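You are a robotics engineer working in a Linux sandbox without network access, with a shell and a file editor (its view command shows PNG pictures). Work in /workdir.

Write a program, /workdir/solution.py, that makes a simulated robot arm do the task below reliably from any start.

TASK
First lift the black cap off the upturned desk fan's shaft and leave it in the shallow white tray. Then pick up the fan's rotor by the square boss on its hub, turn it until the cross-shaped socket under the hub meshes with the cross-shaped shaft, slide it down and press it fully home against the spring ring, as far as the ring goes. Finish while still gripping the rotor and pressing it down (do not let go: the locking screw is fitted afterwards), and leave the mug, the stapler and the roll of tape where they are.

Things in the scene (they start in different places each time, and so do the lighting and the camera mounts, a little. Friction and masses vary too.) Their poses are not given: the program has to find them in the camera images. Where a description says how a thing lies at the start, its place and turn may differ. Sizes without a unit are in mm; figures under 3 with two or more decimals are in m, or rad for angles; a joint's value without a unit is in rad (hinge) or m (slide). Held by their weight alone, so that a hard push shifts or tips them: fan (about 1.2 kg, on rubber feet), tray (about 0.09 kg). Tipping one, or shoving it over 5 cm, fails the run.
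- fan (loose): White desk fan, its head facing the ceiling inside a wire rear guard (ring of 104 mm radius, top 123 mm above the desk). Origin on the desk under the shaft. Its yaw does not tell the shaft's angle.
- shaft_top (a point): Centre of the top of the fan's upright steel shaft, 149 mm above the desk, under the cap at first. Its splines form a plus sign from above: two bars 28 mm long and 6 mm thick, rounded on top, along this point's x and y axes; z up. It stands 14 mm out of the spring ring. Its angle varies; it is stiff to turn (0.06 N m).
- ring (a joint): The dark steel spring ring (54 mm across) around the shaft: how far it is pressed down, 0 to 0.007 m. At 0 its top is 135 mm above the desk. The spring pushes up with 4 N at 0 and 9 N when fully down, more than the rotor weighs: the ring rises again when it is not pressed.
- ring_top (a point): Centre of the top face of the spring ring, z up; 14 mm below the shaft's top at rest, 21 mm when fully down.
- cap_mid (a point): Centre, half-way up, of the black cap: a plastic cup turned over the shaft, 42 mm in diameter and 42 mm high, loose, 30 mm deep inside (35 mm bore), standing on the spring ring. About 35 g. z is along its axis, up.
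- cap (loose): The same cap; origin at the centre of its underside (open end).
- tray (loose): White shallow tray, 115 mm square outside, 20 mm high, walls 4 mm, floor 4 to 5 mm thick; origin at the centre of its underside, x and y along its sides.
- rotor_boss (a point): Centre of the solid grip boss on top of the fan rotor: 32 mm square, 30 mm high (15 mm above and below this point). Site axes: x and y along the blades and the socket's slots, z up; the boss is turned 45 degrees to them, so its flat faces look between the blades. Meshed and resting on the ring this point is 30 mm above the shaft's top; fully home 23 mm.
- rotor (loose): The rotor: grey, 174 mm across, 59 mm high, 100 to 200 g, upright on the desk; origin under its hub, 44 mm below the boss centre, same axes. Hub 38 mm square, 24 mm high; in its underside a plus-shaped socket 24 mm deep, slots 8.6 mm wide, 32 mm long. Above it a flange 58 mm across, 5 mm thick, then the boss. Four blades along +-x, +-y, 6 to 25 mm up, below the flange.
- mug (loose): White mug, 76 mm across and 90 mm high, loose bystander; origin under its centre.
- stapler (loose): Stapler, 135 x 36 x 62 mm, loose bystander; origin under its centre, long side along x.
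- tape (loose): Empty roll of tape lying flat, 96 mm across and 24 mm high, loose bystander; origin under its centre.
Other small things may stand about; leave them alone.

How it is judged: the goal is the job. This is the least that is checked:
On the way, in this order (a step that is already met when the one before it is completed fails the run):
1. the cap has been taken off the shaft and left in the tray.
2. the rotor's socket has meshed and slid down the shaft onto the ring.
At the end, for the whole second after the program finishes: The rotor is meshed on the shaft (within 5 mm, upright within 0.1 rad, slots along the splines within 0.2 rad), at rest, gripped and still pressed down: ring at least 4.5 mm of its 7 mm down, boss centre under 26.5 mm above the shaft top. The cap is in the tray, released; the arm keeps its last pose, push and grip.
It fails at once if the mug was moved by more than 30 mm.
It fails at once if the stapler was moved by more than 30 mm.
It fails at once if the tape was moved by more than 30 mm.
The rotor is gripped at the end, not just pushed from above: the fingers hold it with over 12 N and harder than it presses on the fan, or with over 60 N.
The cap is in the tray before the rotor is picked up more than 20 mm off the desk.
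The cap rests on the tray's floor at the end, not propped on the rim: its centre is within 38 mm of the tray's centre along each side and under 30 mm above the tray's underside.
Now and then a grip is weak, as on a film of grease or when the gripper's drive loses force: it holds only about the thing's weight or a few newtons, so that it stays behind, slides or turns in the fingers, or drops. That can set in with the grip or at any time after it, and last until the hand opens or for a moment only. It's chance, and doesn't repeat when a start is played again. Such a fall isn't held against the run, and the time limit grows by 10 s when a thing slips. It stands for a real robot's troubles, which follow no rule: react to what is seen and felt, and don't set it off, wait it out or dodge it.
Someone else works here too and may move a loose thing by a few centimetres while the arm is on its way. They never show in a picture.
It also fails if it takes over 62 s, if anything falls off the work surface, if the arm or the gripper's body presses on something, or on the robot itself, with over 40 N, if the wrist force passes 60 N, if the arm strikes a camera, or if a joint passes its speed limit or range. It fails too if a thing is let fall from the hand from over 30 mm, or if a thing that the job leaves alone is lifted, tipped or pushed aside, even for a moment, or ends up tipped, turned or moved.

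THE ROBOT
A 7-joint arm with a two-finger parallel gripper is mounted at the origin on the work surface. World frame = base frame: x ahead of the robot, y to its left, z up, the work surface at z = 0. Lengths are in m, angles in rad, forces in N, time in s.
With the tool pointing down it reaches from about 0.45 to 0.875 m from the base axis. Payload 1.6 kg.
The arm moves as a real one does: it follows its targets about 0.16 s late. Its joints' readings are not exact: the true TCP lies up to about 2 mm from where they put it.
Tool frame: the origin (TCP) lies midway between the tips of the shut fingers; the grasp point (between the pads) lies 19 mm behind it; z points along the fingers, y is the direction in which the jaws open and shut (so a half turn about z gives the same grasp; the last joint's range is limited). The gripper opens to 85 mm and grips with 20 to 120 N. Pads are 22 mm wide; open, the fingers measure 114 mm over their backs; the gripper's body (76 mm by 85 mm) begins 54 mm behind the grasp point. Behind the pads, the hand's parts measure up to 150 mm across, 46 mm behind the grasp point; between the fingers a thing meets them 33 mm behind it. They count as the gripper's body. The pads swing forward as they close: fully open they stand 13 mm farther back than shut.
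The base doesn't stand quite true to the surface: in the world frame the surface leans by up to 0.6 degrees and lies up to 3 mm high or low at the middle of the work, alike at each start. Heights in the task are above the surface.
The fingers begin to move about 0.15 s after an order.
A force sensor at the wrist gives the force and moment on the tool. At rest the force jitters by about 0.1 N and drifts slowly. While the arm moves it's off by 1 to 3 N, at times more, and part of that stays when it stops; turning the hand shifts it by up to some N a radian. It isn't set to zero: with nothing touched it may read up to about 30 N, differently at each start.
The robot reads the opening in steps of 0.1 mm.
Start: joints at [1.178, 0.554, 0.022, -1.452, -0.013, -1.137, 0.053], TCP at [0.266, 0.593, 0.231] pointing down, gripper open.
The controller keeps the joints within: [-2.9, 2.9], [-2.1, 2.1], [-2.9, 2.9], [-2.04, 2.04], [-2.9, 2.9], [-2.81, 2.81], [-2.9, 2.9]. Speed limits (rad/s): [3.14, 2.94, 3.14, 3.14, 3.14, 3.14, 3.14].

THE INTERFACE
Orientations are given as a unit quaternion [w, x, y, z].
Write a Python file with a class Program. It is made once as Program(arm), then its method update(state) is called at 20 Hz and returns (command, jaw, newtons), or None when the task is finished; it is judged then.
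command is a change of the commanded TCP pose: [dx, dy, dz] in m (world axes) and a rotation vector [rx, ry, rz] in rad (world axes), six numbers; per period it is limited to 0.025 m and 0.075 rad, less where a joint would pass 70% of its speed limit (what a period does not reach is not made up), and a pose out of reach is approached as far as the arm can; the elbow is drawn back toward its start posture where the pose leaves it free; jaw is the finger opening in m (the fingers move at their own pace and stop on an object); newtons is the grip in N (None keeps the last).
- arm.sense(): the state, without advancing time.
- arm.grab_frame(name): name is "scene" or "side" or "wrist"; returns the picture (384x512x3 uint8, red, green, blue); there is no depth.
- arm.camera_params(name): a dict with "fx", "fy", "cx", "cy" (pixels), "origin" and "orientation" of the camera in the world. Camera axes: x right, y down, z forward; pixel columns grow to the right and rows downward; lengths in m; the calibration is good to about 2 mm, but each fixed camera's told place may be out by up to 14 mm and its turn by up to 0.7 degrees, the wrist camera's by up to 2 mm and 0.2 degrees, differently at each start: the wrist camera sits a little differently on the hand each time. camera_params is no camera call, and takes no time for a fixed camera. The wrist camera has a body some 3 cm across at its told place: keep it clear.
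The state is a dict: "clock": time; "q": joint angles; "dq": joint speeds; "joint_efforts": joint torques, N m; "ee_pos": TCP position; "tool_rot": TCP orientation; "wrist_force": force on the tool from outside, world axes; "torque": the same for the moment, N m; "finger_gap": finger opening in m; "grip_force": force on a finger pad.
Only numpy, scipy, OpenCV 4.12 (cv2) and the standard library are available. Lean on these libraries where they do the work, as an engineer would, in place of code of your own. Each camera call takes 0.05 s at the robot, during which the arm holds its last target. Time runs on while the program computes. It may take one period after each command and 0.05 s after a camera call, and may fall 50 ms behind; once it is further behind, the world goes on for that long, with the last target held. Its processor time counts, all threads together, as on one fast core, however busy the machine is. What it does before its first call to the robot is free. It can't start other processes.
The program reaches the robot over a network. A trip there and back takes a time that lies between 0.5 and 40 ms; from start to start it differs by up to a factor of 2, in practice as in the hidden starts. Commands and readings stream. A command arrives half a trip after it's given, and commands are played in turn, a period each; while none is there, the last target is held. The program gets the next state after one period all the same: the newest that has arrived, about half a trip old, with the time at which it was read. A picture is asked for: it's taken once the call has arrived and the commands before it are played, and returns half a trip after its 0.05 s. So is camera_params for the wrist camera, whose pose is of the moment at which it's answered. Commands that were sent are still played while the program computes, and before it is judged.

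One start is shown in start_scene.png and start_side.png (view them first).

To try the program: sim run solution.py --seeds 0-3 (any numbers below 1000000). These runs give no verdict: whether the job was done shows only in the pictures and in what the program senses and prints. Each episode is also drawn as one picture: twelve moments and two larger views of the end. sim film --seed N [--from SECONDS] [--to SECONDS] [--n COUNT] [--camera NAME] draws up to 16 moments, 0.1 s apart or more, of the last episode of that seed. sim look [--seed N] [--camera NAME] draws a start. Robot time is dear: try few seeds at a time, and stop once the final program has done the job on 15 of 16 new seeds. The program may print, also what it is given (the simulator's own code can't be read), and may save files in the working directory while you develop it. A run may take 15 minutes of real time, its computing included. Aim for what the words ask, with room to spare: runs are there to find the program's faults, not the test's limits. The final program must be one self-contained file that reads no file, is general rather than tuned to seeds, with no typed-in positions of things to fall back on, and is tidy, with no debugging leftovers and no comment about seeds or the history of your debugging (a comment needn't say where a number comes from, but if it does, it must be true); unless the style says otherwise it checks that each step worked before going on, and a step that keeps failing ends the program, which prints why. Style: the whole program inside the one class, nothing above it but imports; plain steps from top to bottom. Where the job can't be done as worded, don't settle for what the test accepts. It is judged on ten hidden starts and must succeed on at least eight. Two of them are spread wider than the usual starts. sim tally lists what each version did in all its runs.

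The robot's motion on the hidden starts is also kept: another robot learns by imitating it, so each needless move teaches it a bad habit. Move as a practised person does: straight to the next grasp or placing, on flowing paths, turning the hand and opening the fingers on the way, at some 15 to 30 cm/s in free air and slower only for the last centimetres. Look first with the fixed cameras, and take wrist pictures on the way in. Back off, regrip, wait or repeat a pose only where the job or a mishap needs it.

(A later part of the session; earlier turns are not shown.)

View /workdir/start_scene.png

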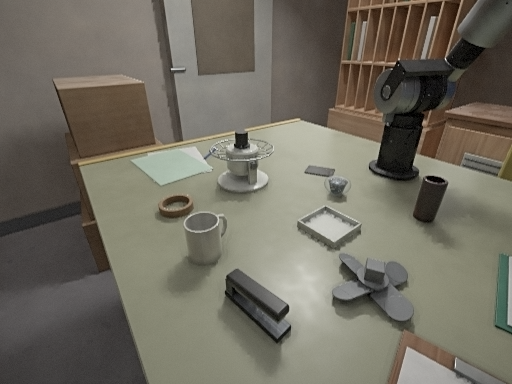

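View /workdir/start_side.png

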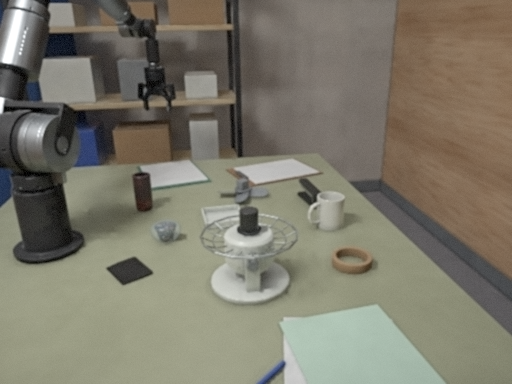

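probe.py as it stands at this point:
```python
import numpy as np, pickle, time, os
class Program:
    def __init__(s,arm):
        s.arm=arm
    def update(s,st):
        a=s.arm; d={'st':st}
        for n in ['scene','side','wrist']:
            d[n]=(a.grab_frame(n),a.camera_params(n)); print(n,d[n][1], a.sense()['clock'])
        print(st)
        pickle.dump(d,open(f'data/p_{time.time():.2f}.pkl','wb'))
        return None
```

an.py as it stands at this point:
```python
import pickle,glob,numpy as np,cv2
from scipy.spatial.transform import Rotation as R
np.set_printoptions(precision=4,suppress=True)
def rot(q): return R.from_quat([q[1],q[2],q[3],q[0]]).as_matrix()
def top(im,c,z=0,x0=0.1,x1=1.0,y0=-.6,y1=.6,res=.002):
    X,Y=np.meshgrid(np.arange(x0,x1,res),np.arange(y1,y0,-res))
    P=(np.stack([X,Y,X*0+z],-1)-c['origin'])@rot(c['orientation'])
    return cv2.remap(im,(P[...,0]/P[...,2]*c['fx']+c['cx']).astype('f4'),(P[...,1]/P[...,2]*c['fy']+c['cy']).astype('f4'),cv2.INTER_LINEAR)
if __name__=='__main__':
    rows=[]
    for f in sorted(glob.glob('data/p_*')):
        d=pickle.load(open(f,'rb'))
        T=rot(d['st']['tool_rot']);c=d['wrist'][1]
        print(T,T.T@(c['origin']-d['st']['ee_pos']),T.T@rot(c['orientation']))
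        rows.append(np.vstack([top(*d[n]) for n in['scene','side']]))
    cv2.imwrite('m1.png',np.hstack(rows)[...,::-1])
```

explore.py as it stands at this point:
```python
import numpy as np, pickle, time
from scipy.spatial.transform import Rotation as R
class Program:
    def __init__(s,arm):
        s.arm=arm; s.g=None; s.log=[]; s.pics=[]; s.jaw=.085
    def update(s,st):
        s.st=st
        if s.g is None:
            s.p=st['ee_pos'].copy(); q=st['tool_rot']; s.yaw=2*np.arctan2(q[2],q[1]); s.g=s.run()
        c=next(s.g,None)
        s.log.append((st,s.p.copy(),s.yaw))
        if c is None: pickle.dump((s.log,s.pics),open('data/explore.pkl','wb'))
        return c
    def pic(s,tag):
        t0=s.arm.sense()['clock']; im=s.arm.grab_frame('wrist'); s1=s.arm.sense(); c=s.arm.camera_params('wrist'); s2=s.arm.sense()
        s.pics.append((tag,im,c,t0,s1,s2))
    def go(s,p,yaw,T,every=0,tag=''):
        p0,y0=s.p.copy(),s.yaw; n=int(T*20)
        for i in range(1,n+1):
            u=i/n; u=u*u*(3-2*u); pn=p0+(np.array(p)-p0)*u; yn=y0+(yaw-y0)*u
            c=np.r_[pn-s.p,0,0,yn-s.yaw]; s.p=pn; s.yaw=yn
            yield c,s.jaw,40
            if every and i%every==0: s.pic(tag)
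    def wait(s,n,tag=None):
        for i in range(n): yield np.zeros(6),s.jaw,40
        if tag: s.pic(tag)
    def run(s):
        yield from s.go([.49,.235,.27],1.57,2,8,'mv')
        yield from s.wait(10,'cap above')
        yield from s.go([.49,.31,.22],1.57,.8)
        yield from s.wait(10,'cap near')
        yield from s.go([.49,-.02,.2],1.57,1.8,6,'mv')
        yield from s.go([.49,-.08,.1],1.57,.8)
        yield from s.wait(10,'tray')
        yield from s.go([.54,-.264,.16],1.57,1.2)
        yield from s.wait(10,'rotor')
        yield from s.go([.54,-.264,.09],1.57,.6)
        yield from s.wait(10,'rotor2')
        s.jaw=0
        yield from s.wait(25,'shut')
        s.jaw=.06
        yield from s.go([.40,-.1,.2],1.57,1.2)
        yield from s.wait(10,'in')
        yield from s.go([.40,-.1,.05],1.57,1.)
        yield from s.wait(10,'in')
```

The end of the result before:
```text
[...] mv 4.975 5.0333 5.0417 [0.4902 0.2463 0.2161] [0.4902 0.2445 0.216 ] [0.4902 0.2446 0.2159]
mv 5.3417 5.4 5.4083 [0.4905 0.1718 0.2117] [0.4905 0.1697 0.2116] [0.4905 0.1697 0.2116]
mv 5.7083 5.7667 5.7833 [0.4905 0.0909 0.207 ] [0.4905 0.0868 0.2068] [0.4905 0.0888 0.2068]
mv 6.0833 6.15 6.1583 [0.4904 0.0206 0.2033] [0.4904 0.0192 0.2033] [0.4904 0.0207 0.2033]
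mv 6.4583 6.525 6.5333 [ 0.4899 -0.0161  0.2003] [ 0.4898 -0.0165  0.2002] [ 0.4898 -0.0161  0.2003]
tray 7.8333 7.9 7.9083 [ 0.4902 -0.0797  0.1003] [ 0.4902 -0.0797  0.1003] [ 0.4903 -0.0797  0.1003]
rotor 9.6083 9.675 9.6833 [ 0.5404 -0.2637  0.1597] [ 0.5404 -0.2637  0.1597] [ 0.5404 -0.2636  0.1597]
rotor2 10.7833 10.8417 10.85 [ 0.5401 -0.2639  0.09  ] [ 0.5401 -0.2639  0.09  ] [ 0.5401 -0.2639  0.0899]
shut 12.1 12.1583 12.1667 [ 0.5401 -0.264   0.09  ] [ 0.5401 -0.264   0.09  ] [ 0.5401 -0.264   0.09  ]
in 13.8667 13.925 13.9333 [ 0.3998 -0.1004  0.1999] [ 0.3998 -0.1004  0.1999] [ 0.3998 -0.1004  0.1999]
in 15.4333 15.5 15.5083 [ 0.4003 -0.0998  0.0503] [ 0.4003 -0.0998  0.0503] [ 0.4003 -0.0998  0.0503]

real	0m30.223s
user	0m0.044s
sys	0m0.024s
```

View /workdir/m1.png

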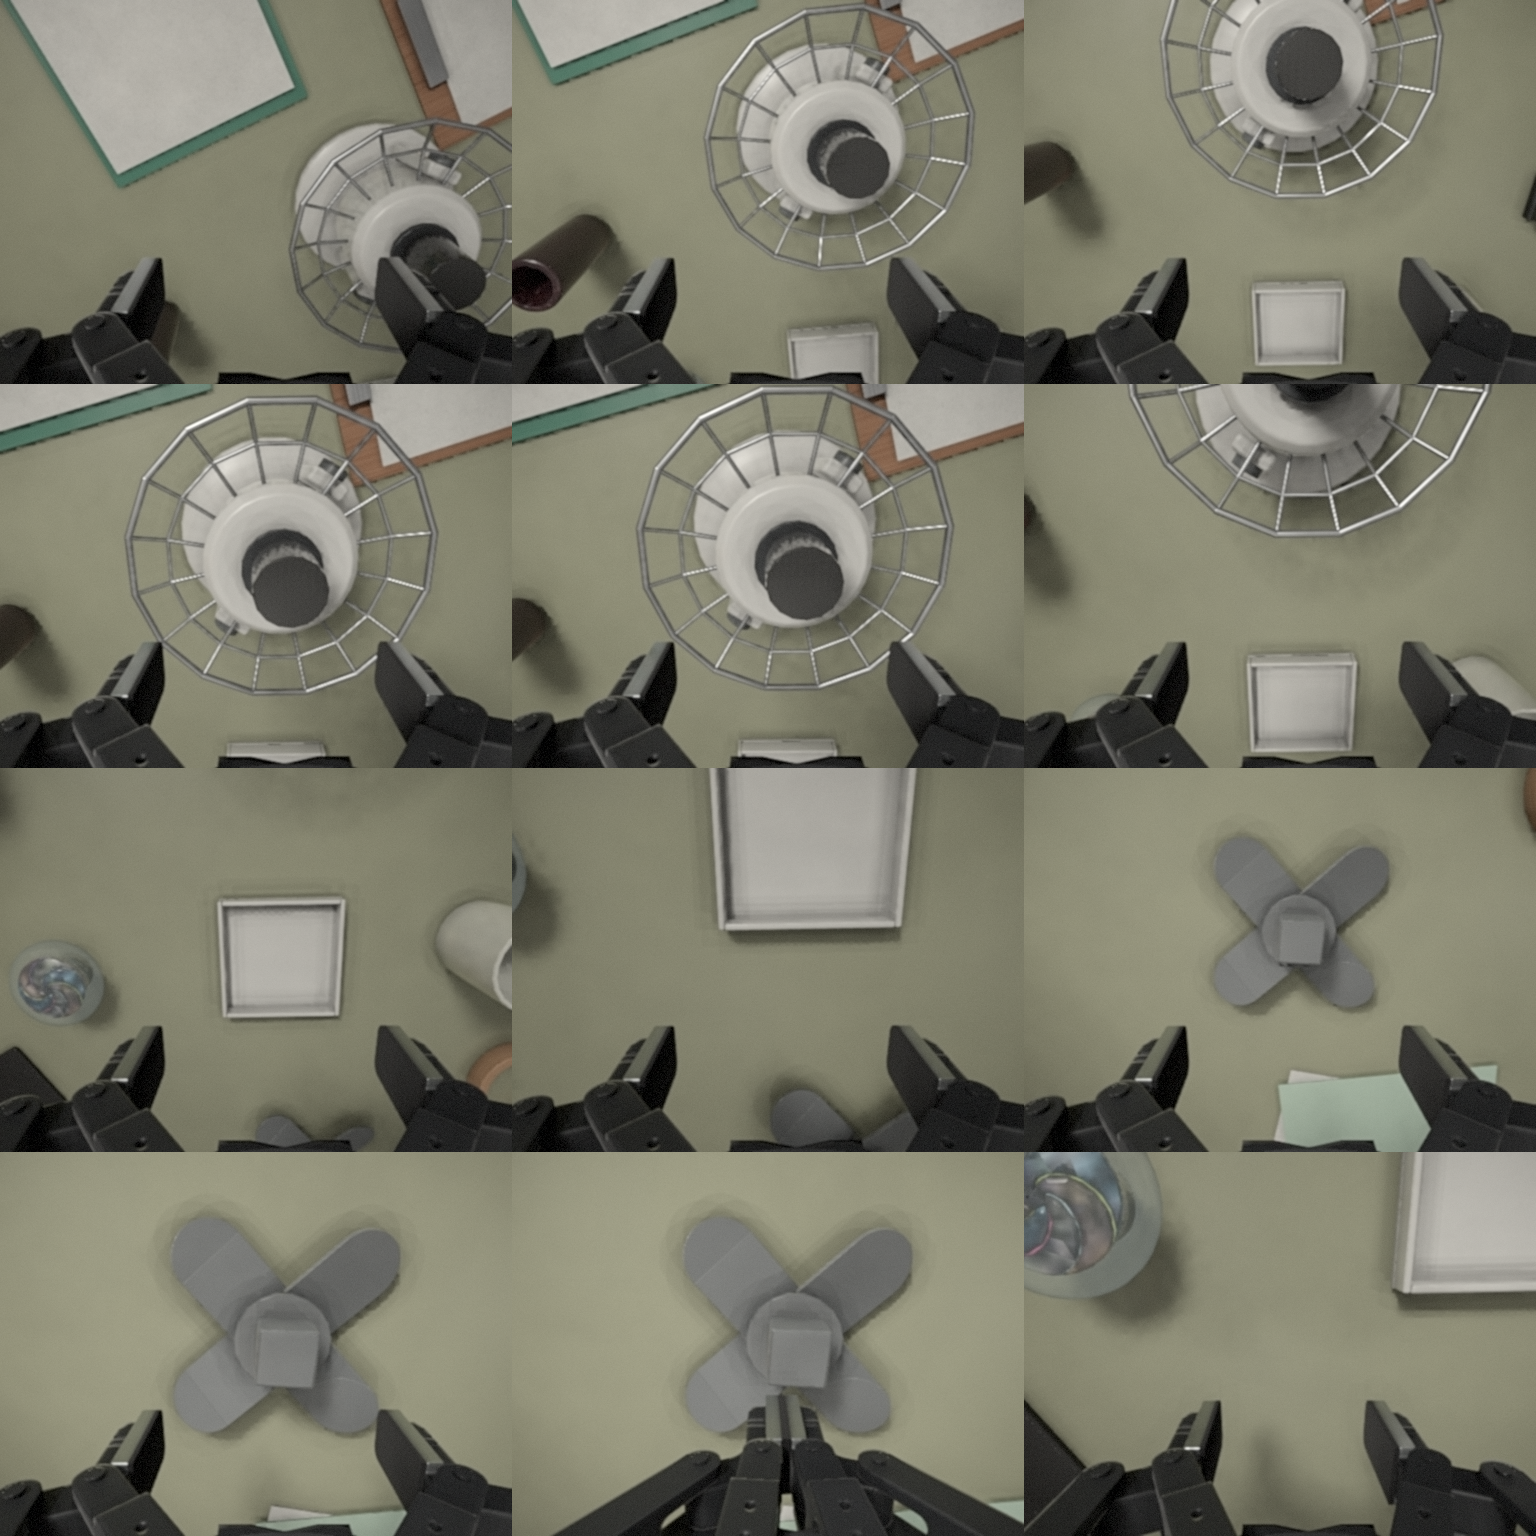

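```bash
cd /workdir; sed -i 's/; print(n,d.*$//; /print(st)/d' probe.py; sim run probe.py --seeds 4-27 | tail -1; python3 -c "
from an import *
log,pics=pickle.load(open('data/explore.pkl','rb'))
z=lambda im,x,y:cv2.resize(im[y:y+240,x:x+240],None,fx=3,fy=3,interpolation=cv2.INTER_CUBIC)
a=z(pics[15][1],165,55); l=cv2.cvtColor(a,cv2.COLOR_RGB2LAB)
c=cv2.cvtColor(np.clip((l[...,2].astype(int)-125)*10,0,255).astype('u1'),cv2.COLOR_GRAY2RGB)
b=np.clip((a.astype(int)-50)*2.5,0,255).astype('u1')
cv2.imwrite('m1.png',np.vstack([np.hstack([b,c]),np.hstack([z(pics[6][1],165,55),z(pics[5][1],165,0)])])[...,::-1])
"
```

View /workdir/m1.png

```text
24 run
```

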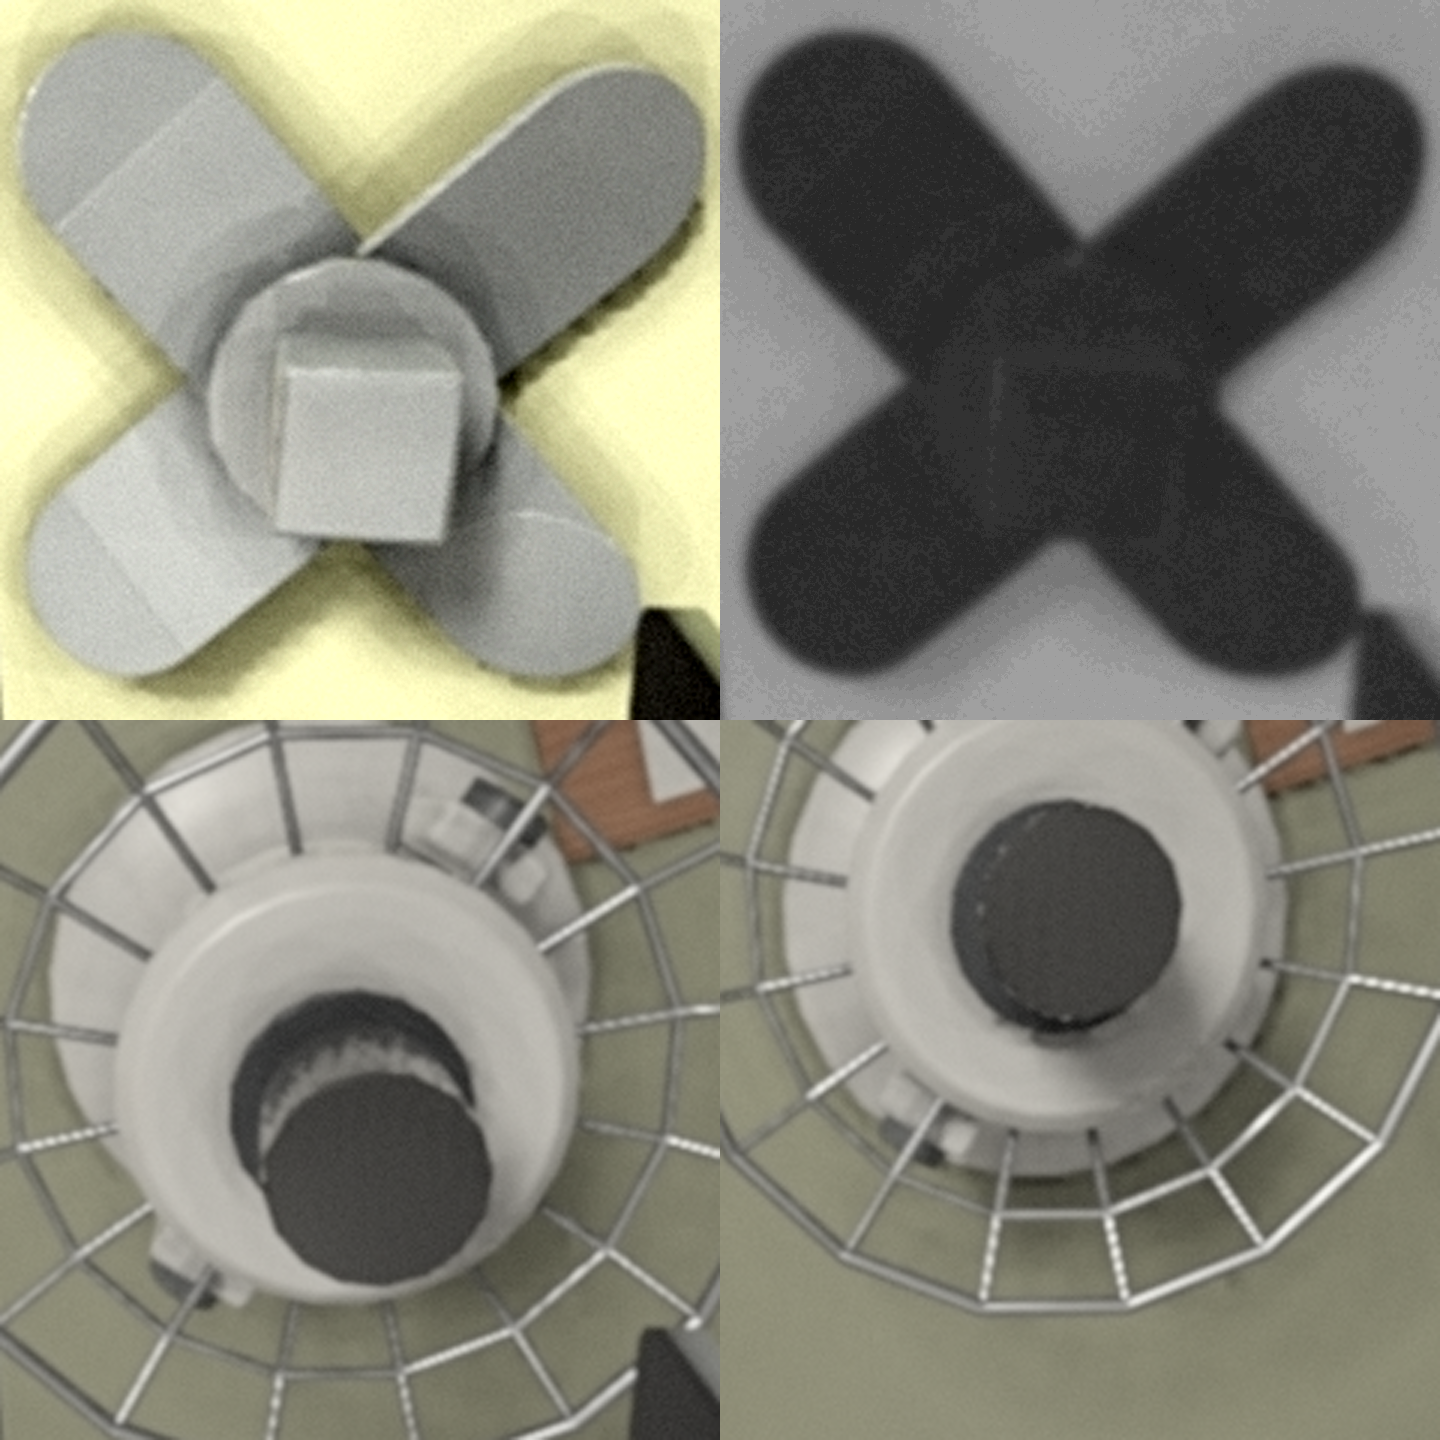

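```bash
cd /workdir; cat > rough.py <<'E'
from an import *
import time
def shades(im,c):
    f=cv2.GaussianBlur(im.astype('f4'),(0,0),.7)
    L=np.log(f+6)
    return np.dstack([L.mean(2),(L[...,0]+L[...,1])/2-L[...,2],L[...,1]-L[...,0]])
rows=[]
for f in sorted(glob.glob('data/p_*')):
    d=pickle.load(open(f,'rb')); o=[]
    for n in ['scene','side','wrist']:
        s=shades(*d[n]); t=top(s,d[n][1],0,.3,.8,-.4,.4,.005) if n!='wrist' else s[100:250]
        o.append(np.median(t.reshape(-1,3),0))
        if n=='scene': rows.append(top(s-o[-1].astype('f4'),d[n][1],0,.2,.9,-.5,.5,.004))
    print(np.hstack(o).round(2))
v=lambda k,g:np.vstack([np.hstack([np.clip(128+g*r[...,k],0,255) for r in rows[i*10:i*10+10]]) for i in range(2)])
cv2.imwrite('m1.png',np.vstack([v(0,128),v(1,500),v(2,800)]))
E
python3 rough.py
```

View /workdir/m1.png

```text
[ 4.92  0.17 -0.    5.02  0.09  0.01  4.76  0.05 -0.01]
[ 4.89  0.15 -0.    4.96  0.13  0.01  5.02  0.06 -0.01]
[ 4.86  0.16 -0.01  5.17  0.09 -0.01  4.86  0.06 -0.01]
[ 4.87  0.14  0.01  5.06  0.12 -0.01  4.81  0.06 -0.01]
[ 4.92  0.15 -0.01  4.61  0.17 -0.    4.99  0.11 -0.02]
[ 4.87  0.16 -0.01  5.01  0.12  0.02  4.77  0.04 -0.  ]
[ 4.9   0.15 -0.01  5.1   0.1   0.    4.8   0.09 -0.01]
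[ 4.92  0.13 -0.01  4.97  0.15  0.    4.92  0.05 -0.01]
[ 5.    0.1   0.    4.99  0.15 -0.    4.77  0.07 -0.01]
[ 4.9   0.14 -0.    4.97  0.13  0.01  5.    0.1  -0.01]
[ 4.96  0.13 -0.02  5.03  0.15 -0.    4.87  0.1  -0.01]
[ 4.98  0.15 -0.01  5.1   0.13 -0.01  4.8   0.06 -0.01]
[ 4.86  0.15 -0.    4.9   0.15  0.01  4.79  0.06 -0.01]
[ 4.92  0.16 -0.01  4.67  0.16 -0.    4.98  0.06 -0.01]
[ 4.94  0.14 -0.    4.93  0.15  0.01  4.92  0.04 -0.  ]
[ 4.89  0.15  0.01  5.02  0.1   0.    4.89  0.07 -0.01]
[ 4.93  0.14 -0.01  4.85  0.15  0.    4.86  0.06 -0.  ]
[ 4.88  0.15  0.    5.04  0.11  0.01  4.77  0.06 -0.  ]
[ 4.89  0.14 -0.01  4.84  0.15  0.01  4.98  0.06 -0.01]
[ 4.89  0.13 -0.    4.87  0.16  0.01  4.78  0.06 -0.  ]
[ 4.87  0.17 -0.01  5.1   0.15  0.01  4.8   0.09 -0.02]
[ 4.98  0.12 -0.    4.99  0.14  0.01  4.85  0.05 -0.01]
[ 4.91  0.15 -0.    4.99  0.12  0.01  4.77  0.04  0.  ]
[ 4.92  0.16 -0.01  4.98  0.15 -0.    5.08  0.09 -0.01]
[ 4.92  0.15  0.    4.98  0.09  0.01  4.8   0.07 -0.01]
[ 4.92  0.16 -0.01  5.01  0.15  0.01  5.02  0.08 -0.01]
[ 4.99  0.14 -0.01  5.    0.15  0.01  4.97  0.07 -0.01]
[4.98 0.15 0.01 5.04 0.13 0.01 4.9  0.04 0.01]
[ WARN:0@1.819] global loadsave.cpp:1063 imwrite_ Unsupported depth image for selected encoder is fallbacked to CV_8U.
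```

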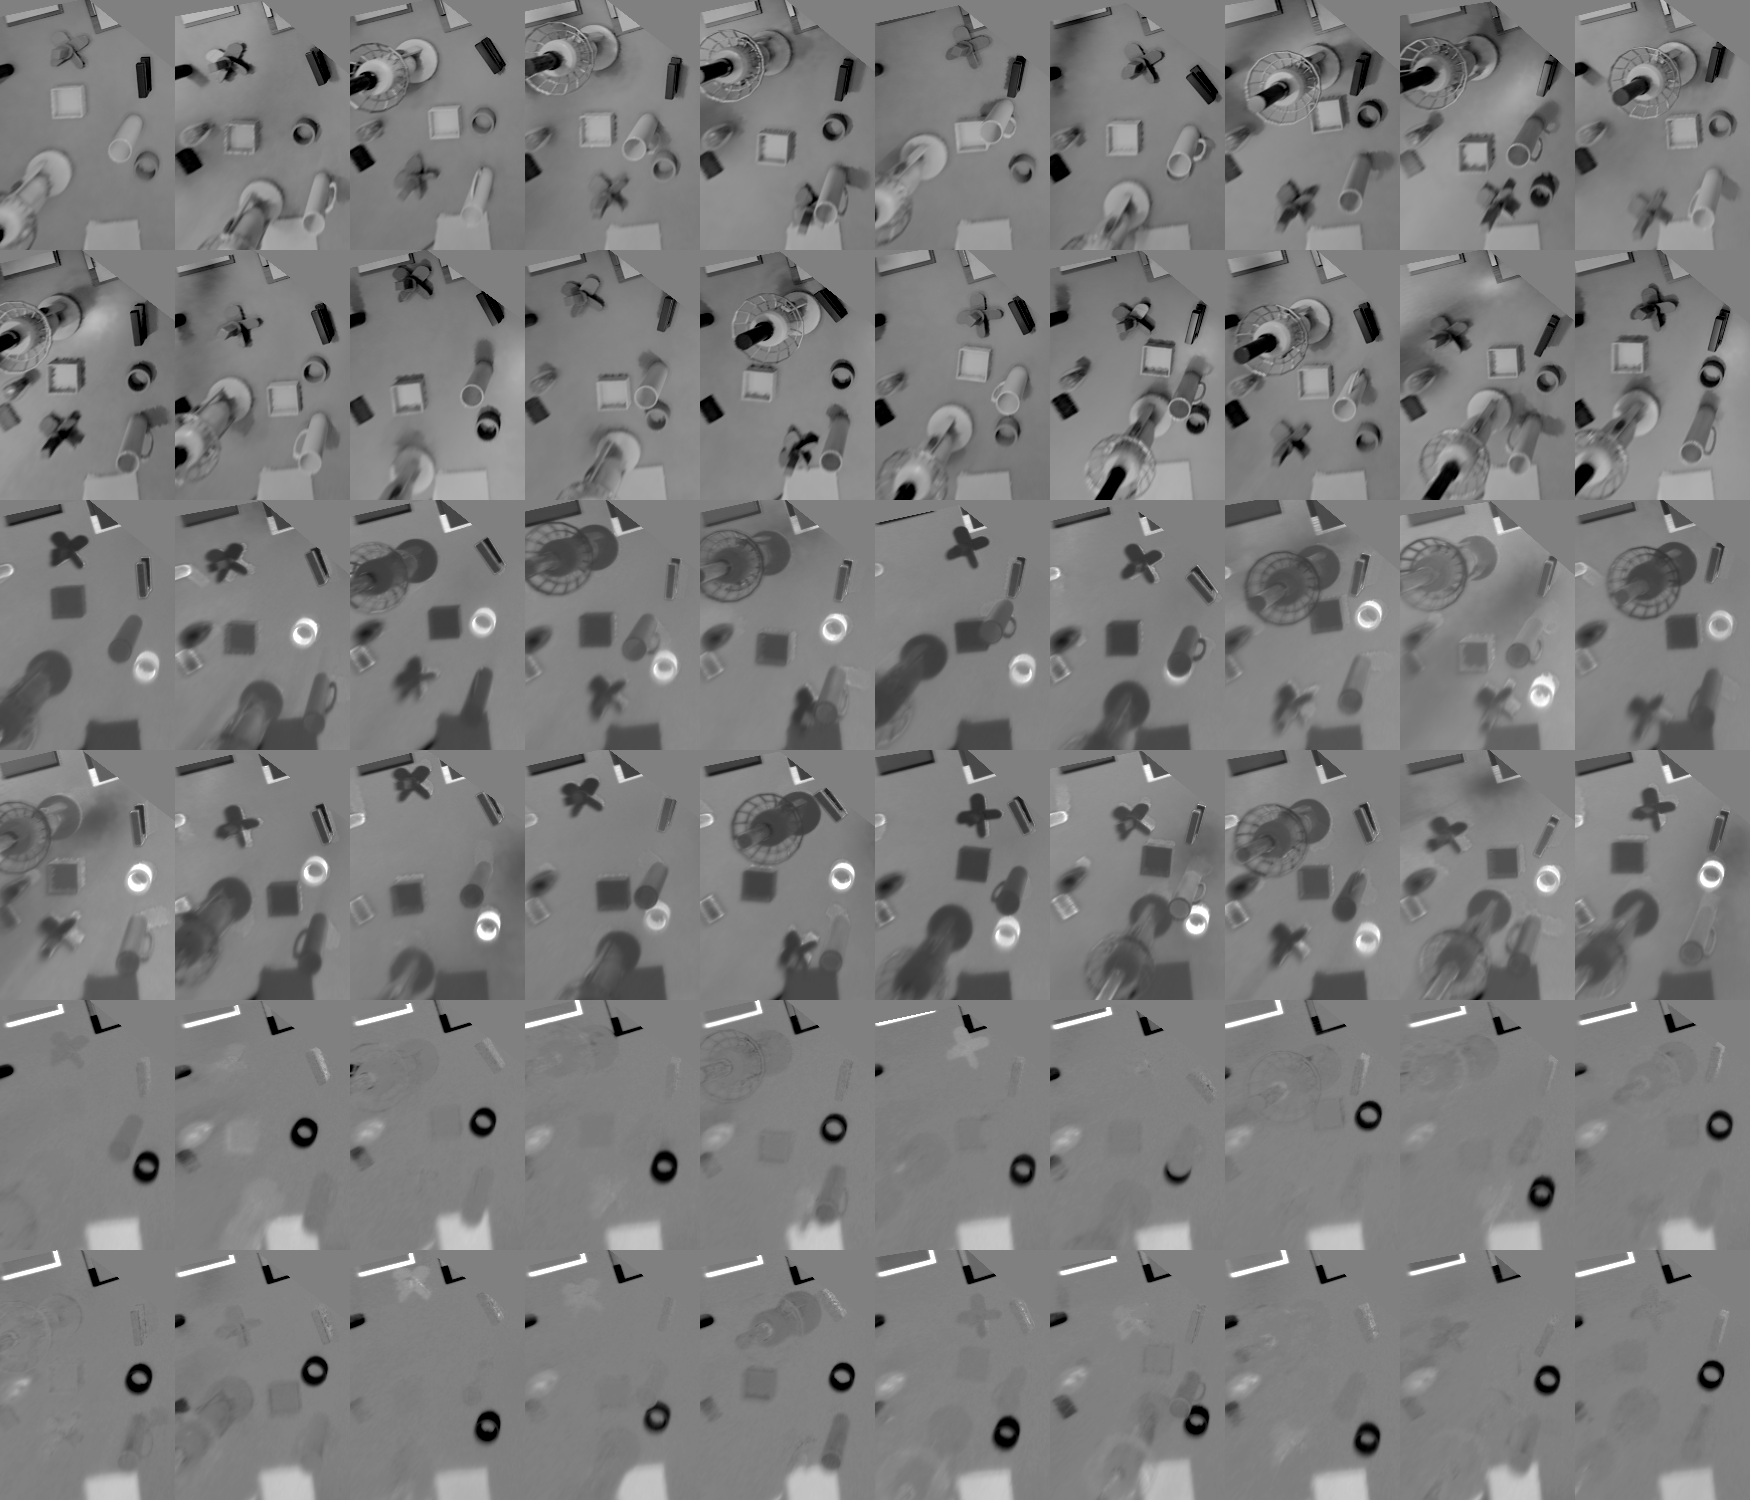

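```bash
cd /workdir; cat > rough.py <<'E'
from an import *
import time
def mk(im,c):
    f=im.astype('f4')
    light=np.log(f.mean(2)+6); yellow=(f[...,0]+f[...,1])/2-f[...,2]
    K=np.array([[c['fx'],0,c['cx']],[0,c['fy'],c['cy']],[0,0,1]])
    Rm=rot(c['orientation'])
    return dict(P=K@np.c_[Rm.T,-Rm.T@c['origin']],light=light,grey=-yellow,white=light-4*yellow/np.exp(light))
def plan(v,ch,z,c,n,res):
    H=v['P']@np.array([[res,0,c[0]-n*res],[0,res,c[1]-n*res],[0,0,z],[0,0,1]])
    return cv2.warpPerspective(v[ch],H,(2*n+1,2*n+1),flags=cv2.INTER_LINEAR|cv2.WARP_INVERSE_MAP,borderMode=cv2.BORDER_REPLICATE)
def match(v,kind,c,n,res):
    m=int({'rotor':.1,'tray':.08}[kind]/res)
    y,x=np.mgrid[-m:m+1,-m:m+1]*res
    im=plan(v,{'rotor':'grey','tray':'white'}[kind],.014,c,n+m,res)
    S=[]
    for a in np.arange(0,np.pi/2-.01,np.pi/16):
        u,w=abs(x*np.cos(a)+y*np.sin(a)),abs(y*np.cos(a)-x*np.sin(a)); hi,lo=np.maximum(u,w),np.minimum(u,w)
        t=np.hypot(np.maximum(hi-.066,0),lo)<.021 if kind=='rotor' else hi<.0575
        S.append(cv2.matchTemplate(im,t.astype('f4'),cv2.TM_CCOEFF_NORMED))
    return np.max(S,0)
def fan(v,c,n,res):
    m=int(.08/res); y,x=np.mgrid[-m:m+1,-m:m+1]*res; r=np.hypot(x,y)
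    def mean(ch,z,mask): return cv2.matchTemplate(plan(v,ch,z,c,n+m,res),(mask/mask.sum()).astype('f4'),cv2.TM_CCORR)
    cap=np.maximum(mean('light',.15,r<.014),mean('light',.17,r<.014))
    hous=mean('light',.125,(r>.033)&(r<.048)); base=mean('light',.01,(r>.05)&(r<.075))
    return np.minimum(hous,base)-cap
rows=[];c=np.array([.55,0]);n=80;res=.006
for f in sorted(glob.glob('data/p_*')):
    d=pickle.load(open(f,'rb')); t0=time.process_time()
    V=[mk(*d[k]) for k in['scene','side']]
    gy,gx=np.mgrid[-n:n+1,-n:n+1]*res; gx+=c[0]
    free=(np.hypot(gx,gy)>.38)&(np.hypot(gx,gy)<.85)
    im=top(*d['scene'],0.01,.2,.9,-.5,.5,.004); o=[]
    for kind,col in [('fan',(255,0,0)),('tray',(0,255,0)),('rotor',(0,0,255))]:
        S=[fan(v,c,n,res) if kind=='fan' else match(v,kind,c,n,res) for v in V]
        T=sum(cv2.GaussianBlur(cv2.dilate(np.clip(s,0,1)**2,np.ones((5,5))),(0,0),1.5)*w for s,w in zip(S,(1,1 if kind=='fan' else .7)))*free
        i=np.unravel_index(T.argmax(),T.shape); p=gx[i],gy[i]
        far=np.hypot(gx-p[0],gy-p[1])
        o+=[*p,T[i],(T*(far>.08)).max()]
        free&=far>.13
        cv2.circle(im,(int((p[0]-.2)/.004),int((.5-p[1])/.004)),4,col,-1)
    rows.append(im); print(np.array(o).round(2),round(time.process_time()-t0,2))
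cv2.imwrite('m1.png',np.vstack([np.hstack(rows[i*7:i*7+7]) for i in range(4)])[...,::-1])
E
python3 rough.py
```

View /workdir/m1.png

```text
[ 0.44 -0.14  1.04  1.    0.48  0.1   0.91  0.53  0.49  0.3   0.83  0.65] 0.07
[ 0.36  0.25  1.12  1.08  0.47 -0.04  0.8   0.38  0.78  0.24  0.53  0.37] 0.07
[ 0.48  0.26  1.79  1.01  0.59  0.02  1.    0.55  0.48 -0.2   0.82  0.55] 0.06
[ 0.5   0.31  1.51  1.08  0.5  -0.01  1.02  0.47  0.54 -0.26  0.84  0.66] 0.06
[ 0.15 -0.35  1.68  1.67  0.5  -0.07  0.93  0.43  0.78  0.2   0.65  0.58] 0.06
[ 0.4  -0.13  1.32  1.    0.59 -0.02  1.07  0.41  0.58  0.31  0.86  0.47] 0.06
[ 0.51 -0.31  1.81  1.01  0.5  -0.04  0.72  0.5   0.57  0.26  0.95  0.62] 0.06
[ 0.59  0.23  1.24  1.14  0.62  0.05  0.89  0.49  0.49 -0.3   0.81  0.5 ] 0.06
[ 0.17 -0.36  1.07  0.92  0.5  -0.12  0.63  0.47  0.59 -0.31  0.8   0.46] 0.06
[ 0.61  0.26  0.94  0.91  0.63 -0.01  1.08  0.4   0.5  -0.33  0.77  0.37] 0.06
[ 0.45  0.25  1.55  1.05  0.47  0.01  0.71  0.46  0.45 -0.21  0.82  0.64] 0.06
[ 0.47 -0.05  0.99  0.93  0.63 -0.08  1.    0.53  0.46  0.2   0.77  0.6 ] 0.06
[ 0.76 -0.38  1.02  0.98  0.43 -0.07  0.66  0.43  0.46  0.37  0.63  0.45] 0.06
[ 0.09 -0.37  1.02  0.99  0.56 -0.06  0.83  0.51  0.45  0.31  0.79  0.46] 0.06
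[ 0.6   0.24  1.44  0.99  0.44 -0.03  1.1   0.52  0.6  -0.3   0.69  0.33] 0.06
[ 0.51 -0.21  1.48  1.01  0.61  0.05  0.83  0.44  0.63  0.25  0.95  0.45] 0.07
[0.36 0.2  1.17 1.1  0.63 0.06 0.63 0.44 0.54 0.23 0.84 0.47] 0.06
[ 0.53  0.2   1.32  1.07  0.56 -0.02  0.89  0.39  0.46 -0.25  0.81  0.59] 0.06
[ 0.56 -0.13  1.17  1.02  0.62  0.06  0.75  0.4   0.41  0.18  0.85  0.56] 0.06
[ 0.46 -0.14  1.72  1.    0.42  0.08  0.85  0.62  0.53  0.27  0.92  0.59] 0.06
[ 0.48  0.32  1.22  1.12  0.59 -0.11  1.14  0.47  0.48 -0.28  0.82  0.6 ] 0.06
[ 0.54 -0.36  1.33  1.26  0.52 -0.09  0.7   0.46  0.4   0.24  0.88  0.54] 0.06
[ 0.11 -0.37  0.87  0.76  0.58  0.07  1.11  0.59  0.48  0.27  0.87  0.51] 0.07
[ 0.42  0.25  1.43  1.01  0.47  0.04  1.01  0.41  0.61 -0.22  0.78  0.53] 0.06
[ 0.15 -0.4   1.06  1.    0.61  0.02  0.92  0.41  0.41  0.25  0.83  0.49] 0.06
[ 0.47  0.13  1.36  0.81  0.53 -0.07  0.84  0.49  0.43 -0.37  0.84  0.62] 0.06
[ 0.15 -0.35  1.14  1.07  0.47 -0.05  0.8   0.5   0.53 -0.22  0.73  0.55] 0.06
[ 0.51 -0.15  1.11  1.05  0.49  0.04  0.66  0.47  0.59  0.32  0.82  0.64] 0.06
```

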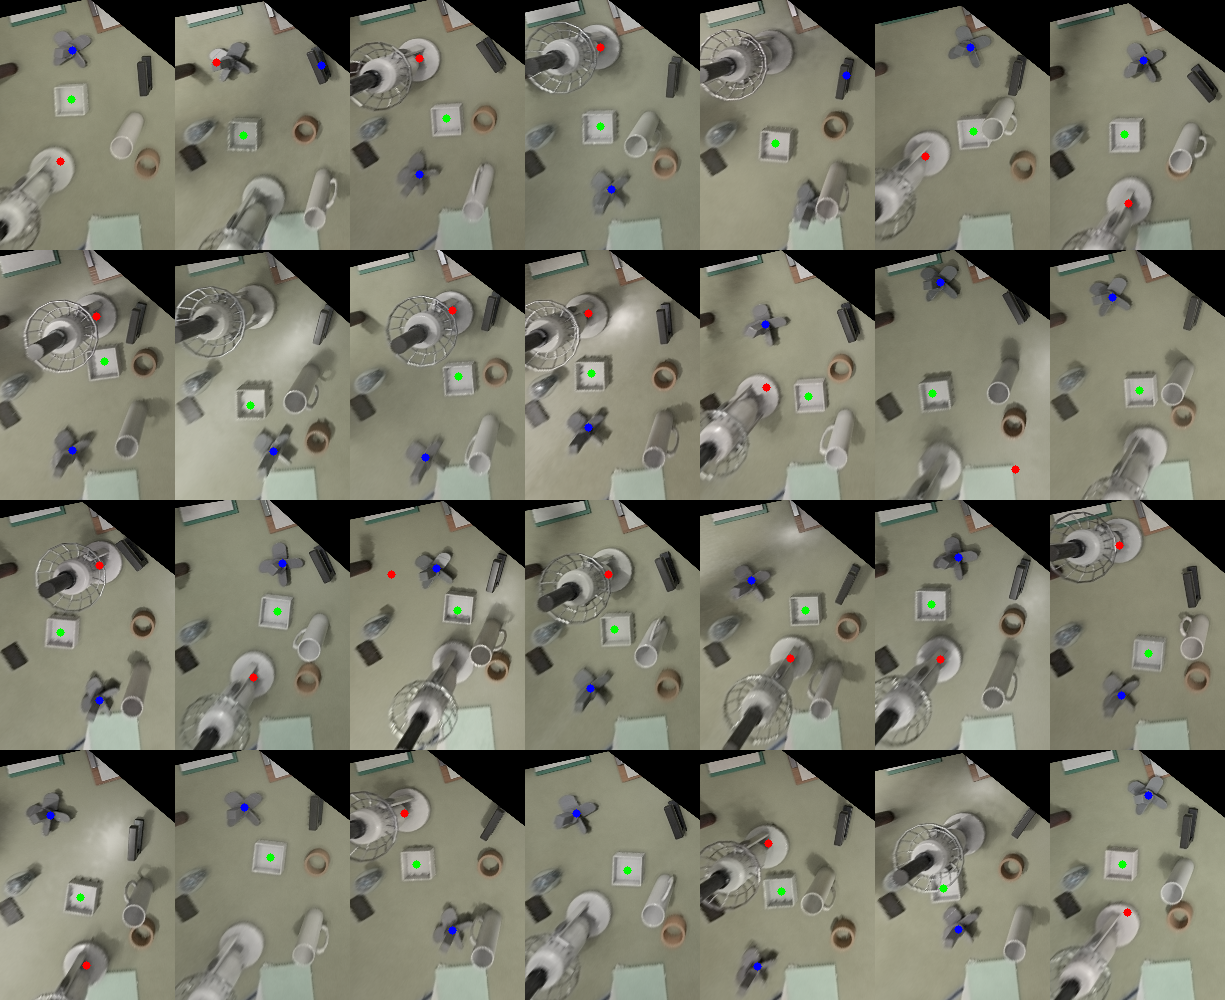

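```bash
cd /workdir; python3 - <<'E'
s=open('rough.py').read()
s=s.replace("grey=-yellow,white=light-4*yellow/np.exp(light))","grey=-yellow/np.exp(light*.6),white=light-6*yellow/np.exp(light))")
a=s.index("def fan");b=s.index("rows=[]")
s=s[:a]+'''def fan(v,c,n,res):
    m=int(.11/res); y,x=np.mgrid[-m:m+1,-m:m+1]*res; r=np.hypot(x,y)
    def mean(ch,z,mask): return cv2.matchTemplate(plan(v,ch,z,c,n+m,res),(mask/mask.sum()).astype('f4'),cv2.TM_CCORR)
    cap=np.maximum(mean('light',.15,r<.014),mean('light',.17,r<.014))
    hous=mean('light',.125,(r>.033)&(r<.048))
    base=cv2.matchTemplate(plan(v,'white',.01,c,n+m,res),(r<.08).astype('f4'),cv2.TM_CCOEFF_NORMED)
    return np.sqrt(np.clip(hous-cap,0,1)*np.clip(base,0,1))
'''+s[b:]
s=s.replace("T=sum(cv2.GaussianBlur(cv2.dilate(np.clip(s,0,1)**2,np.ones((5,5))),(0,0),1.5)*w for s,w in zip(S,(1,1 if kind=='fan' else .7)))*free",
"""A,B=[cv2.GaussianBlur(cv2.dilate(np.clip(s,0,1)**2,np.ones((5,5))),(0,0),1.5) for s in S]
        T=(A+B+2*np.sqrt(A*B))/4*free if kind=='fan' else (A+B)/2*free""")
s=s.replace("    return np.max(S,0)","""    S=np.max(S,0)
    if kind=='rotor':
        L=plan(v,'light',.03,c,n,res); S*=np.clip((cv2.blur(L,(7,7))-np.median(L)+1.1)/.4,0,1)
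    return S""")
open('rough.py','w').write(s)
E
python3 rough.py
```

View /workdir/m1.png

```text
[ 0.4  -0.2   0.26  0.19  0.48  0.1   0.51  0.28  0.49  0.29  0.47  0.33] 0.12
[ 0.35  0.25  0.23  0.14  0.47 -0.05  0.49  0.23  0.78  0.23  0.31  0.19] 0.1
[ 0.48  0.26  0.4   0.2   0.59  0.02  0.59  0.29  0.48 -0.2   0.46  0.29] 0.1
[ 0.5   0.31  0.4   0.2   0.5   0.    0.65  0.27  0.54 -0.26  0.52  0.36] 0.1
[ 0.49  0.29  0.43  0.2   0.5  -0.07  0.61  0.25  0.65 -0.3   0.37  0.29] 0.1
[ 0.41 -0.12  0.52  0.15  0.59 -0.02  0.66  0.24  0.58  0.31  0.44  0.27] 0.1
[ 0.51 -0.31  0.49  0.15  0.49 -0.04  0.41  0.29  0.57  0.26  0.53  0.36] 0.09
[ 0.58  0.23  0.28  0.11  0.62  0.05  0.57  0.28  0.49 -0.3   0.49  0.23] 0.1
[ 0.51  0.26  0.23  0.12  0.5  -0.12  0.44  0.28  0.59 -0.31  0.48  0.26] 0.09
[ 0.6   0.26  0.36  0.11  0.63  0.    0.66  0.24  0.5  -0.33  0.44  0.2 ] 0.09
[ 0.44  0.25  0.22  0.08  0.47  0.01  0.48  0.27  0.45 -0.2   0.47  0.3 ] 0.09
[ 0.42 -0.1   0.25  0.12  0.63 -0.08  0.62  0.31  0.46  0.2   0.42  0.33] 0.09
[ 0.45 -0.37  0.26  0.1   0.43 -0.07  0.43  0.26  0.45  0.37  0.32  0.22] 0.09
[ 0.47  0.3   0.13  0.11  0.56 -0.06  0.48  0.28  0.77  0.23  0.26  0.19] 0.09
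[ 0.6   0.24  0.48  0.15  0.44 -0.03  0.68  0.3   0.6  -0.3   0.43  0.18] 0.09
[ 0.51 -0.2   0.41  0.15  0.61  0.05  0.48  0.25  0.63  0.25  0.52  0.22] 0.09
[ 0.59 -0.22  0.19  0.16  0.63  0.06  0.39  0.26  0.54  0.22  0.47  0.25] 0.1
[ 0.53  0.21  0.26  0.14  0.56 -0.02  0.58  0.23  0.46 -0.26  0.5   0.33] 0.09
[ 0.56 -0.14  0.38  0.11  0.62  0.06  0.45  0.22  0.41  0.18  0.51  0.24] 0.09
[ 0.46 -0.14  0.55  0.14  0.42  0.08  0.5   0.34  0.53  0.26  0.51  0.31] 0.07
[ 0.48  0.32  0.43  0.13  0.59 -0.11  0.7   0.25  0.48 -0.28  0.51  0.31] 0.07
[ 0.54 -0.37  0.28  0.17  0.52 -0.09  0.47  0.27  0.4   0.24  0.51  0.22] 0.07
[ 0.47 -0.29  0.34  0.09  0.58  0.08  0.66  0.34  0.48  0.28  0.48  0.27] 0.09
[ 0.42  0.25  0.5   0.11  0.47  0.04  0.62  0.25  0.61 -0.22  0.48  0.31] 0.09
[ 0.47 -0.14  0.17  0.13  0.61  0.01  0.55  0.24  0.4   0.25  0.5   0.2 ] 0.1
[ 0.47  0.12  0.4   0.06  0.53 -0.07  0.54  0.28  0.43 -0.37  0.52  0.35] 0.09
[ 0.54  0.16  0.34  0.13  0.47 -0.05  0.53  0.29  0.53 -0.22  0.47  0.33] 0.09
[ 0.5  -0.17  0.23  0.14  0.49  0.04  0.35  0.28  0.59  0.32  0.45  0.35] 0.09
```

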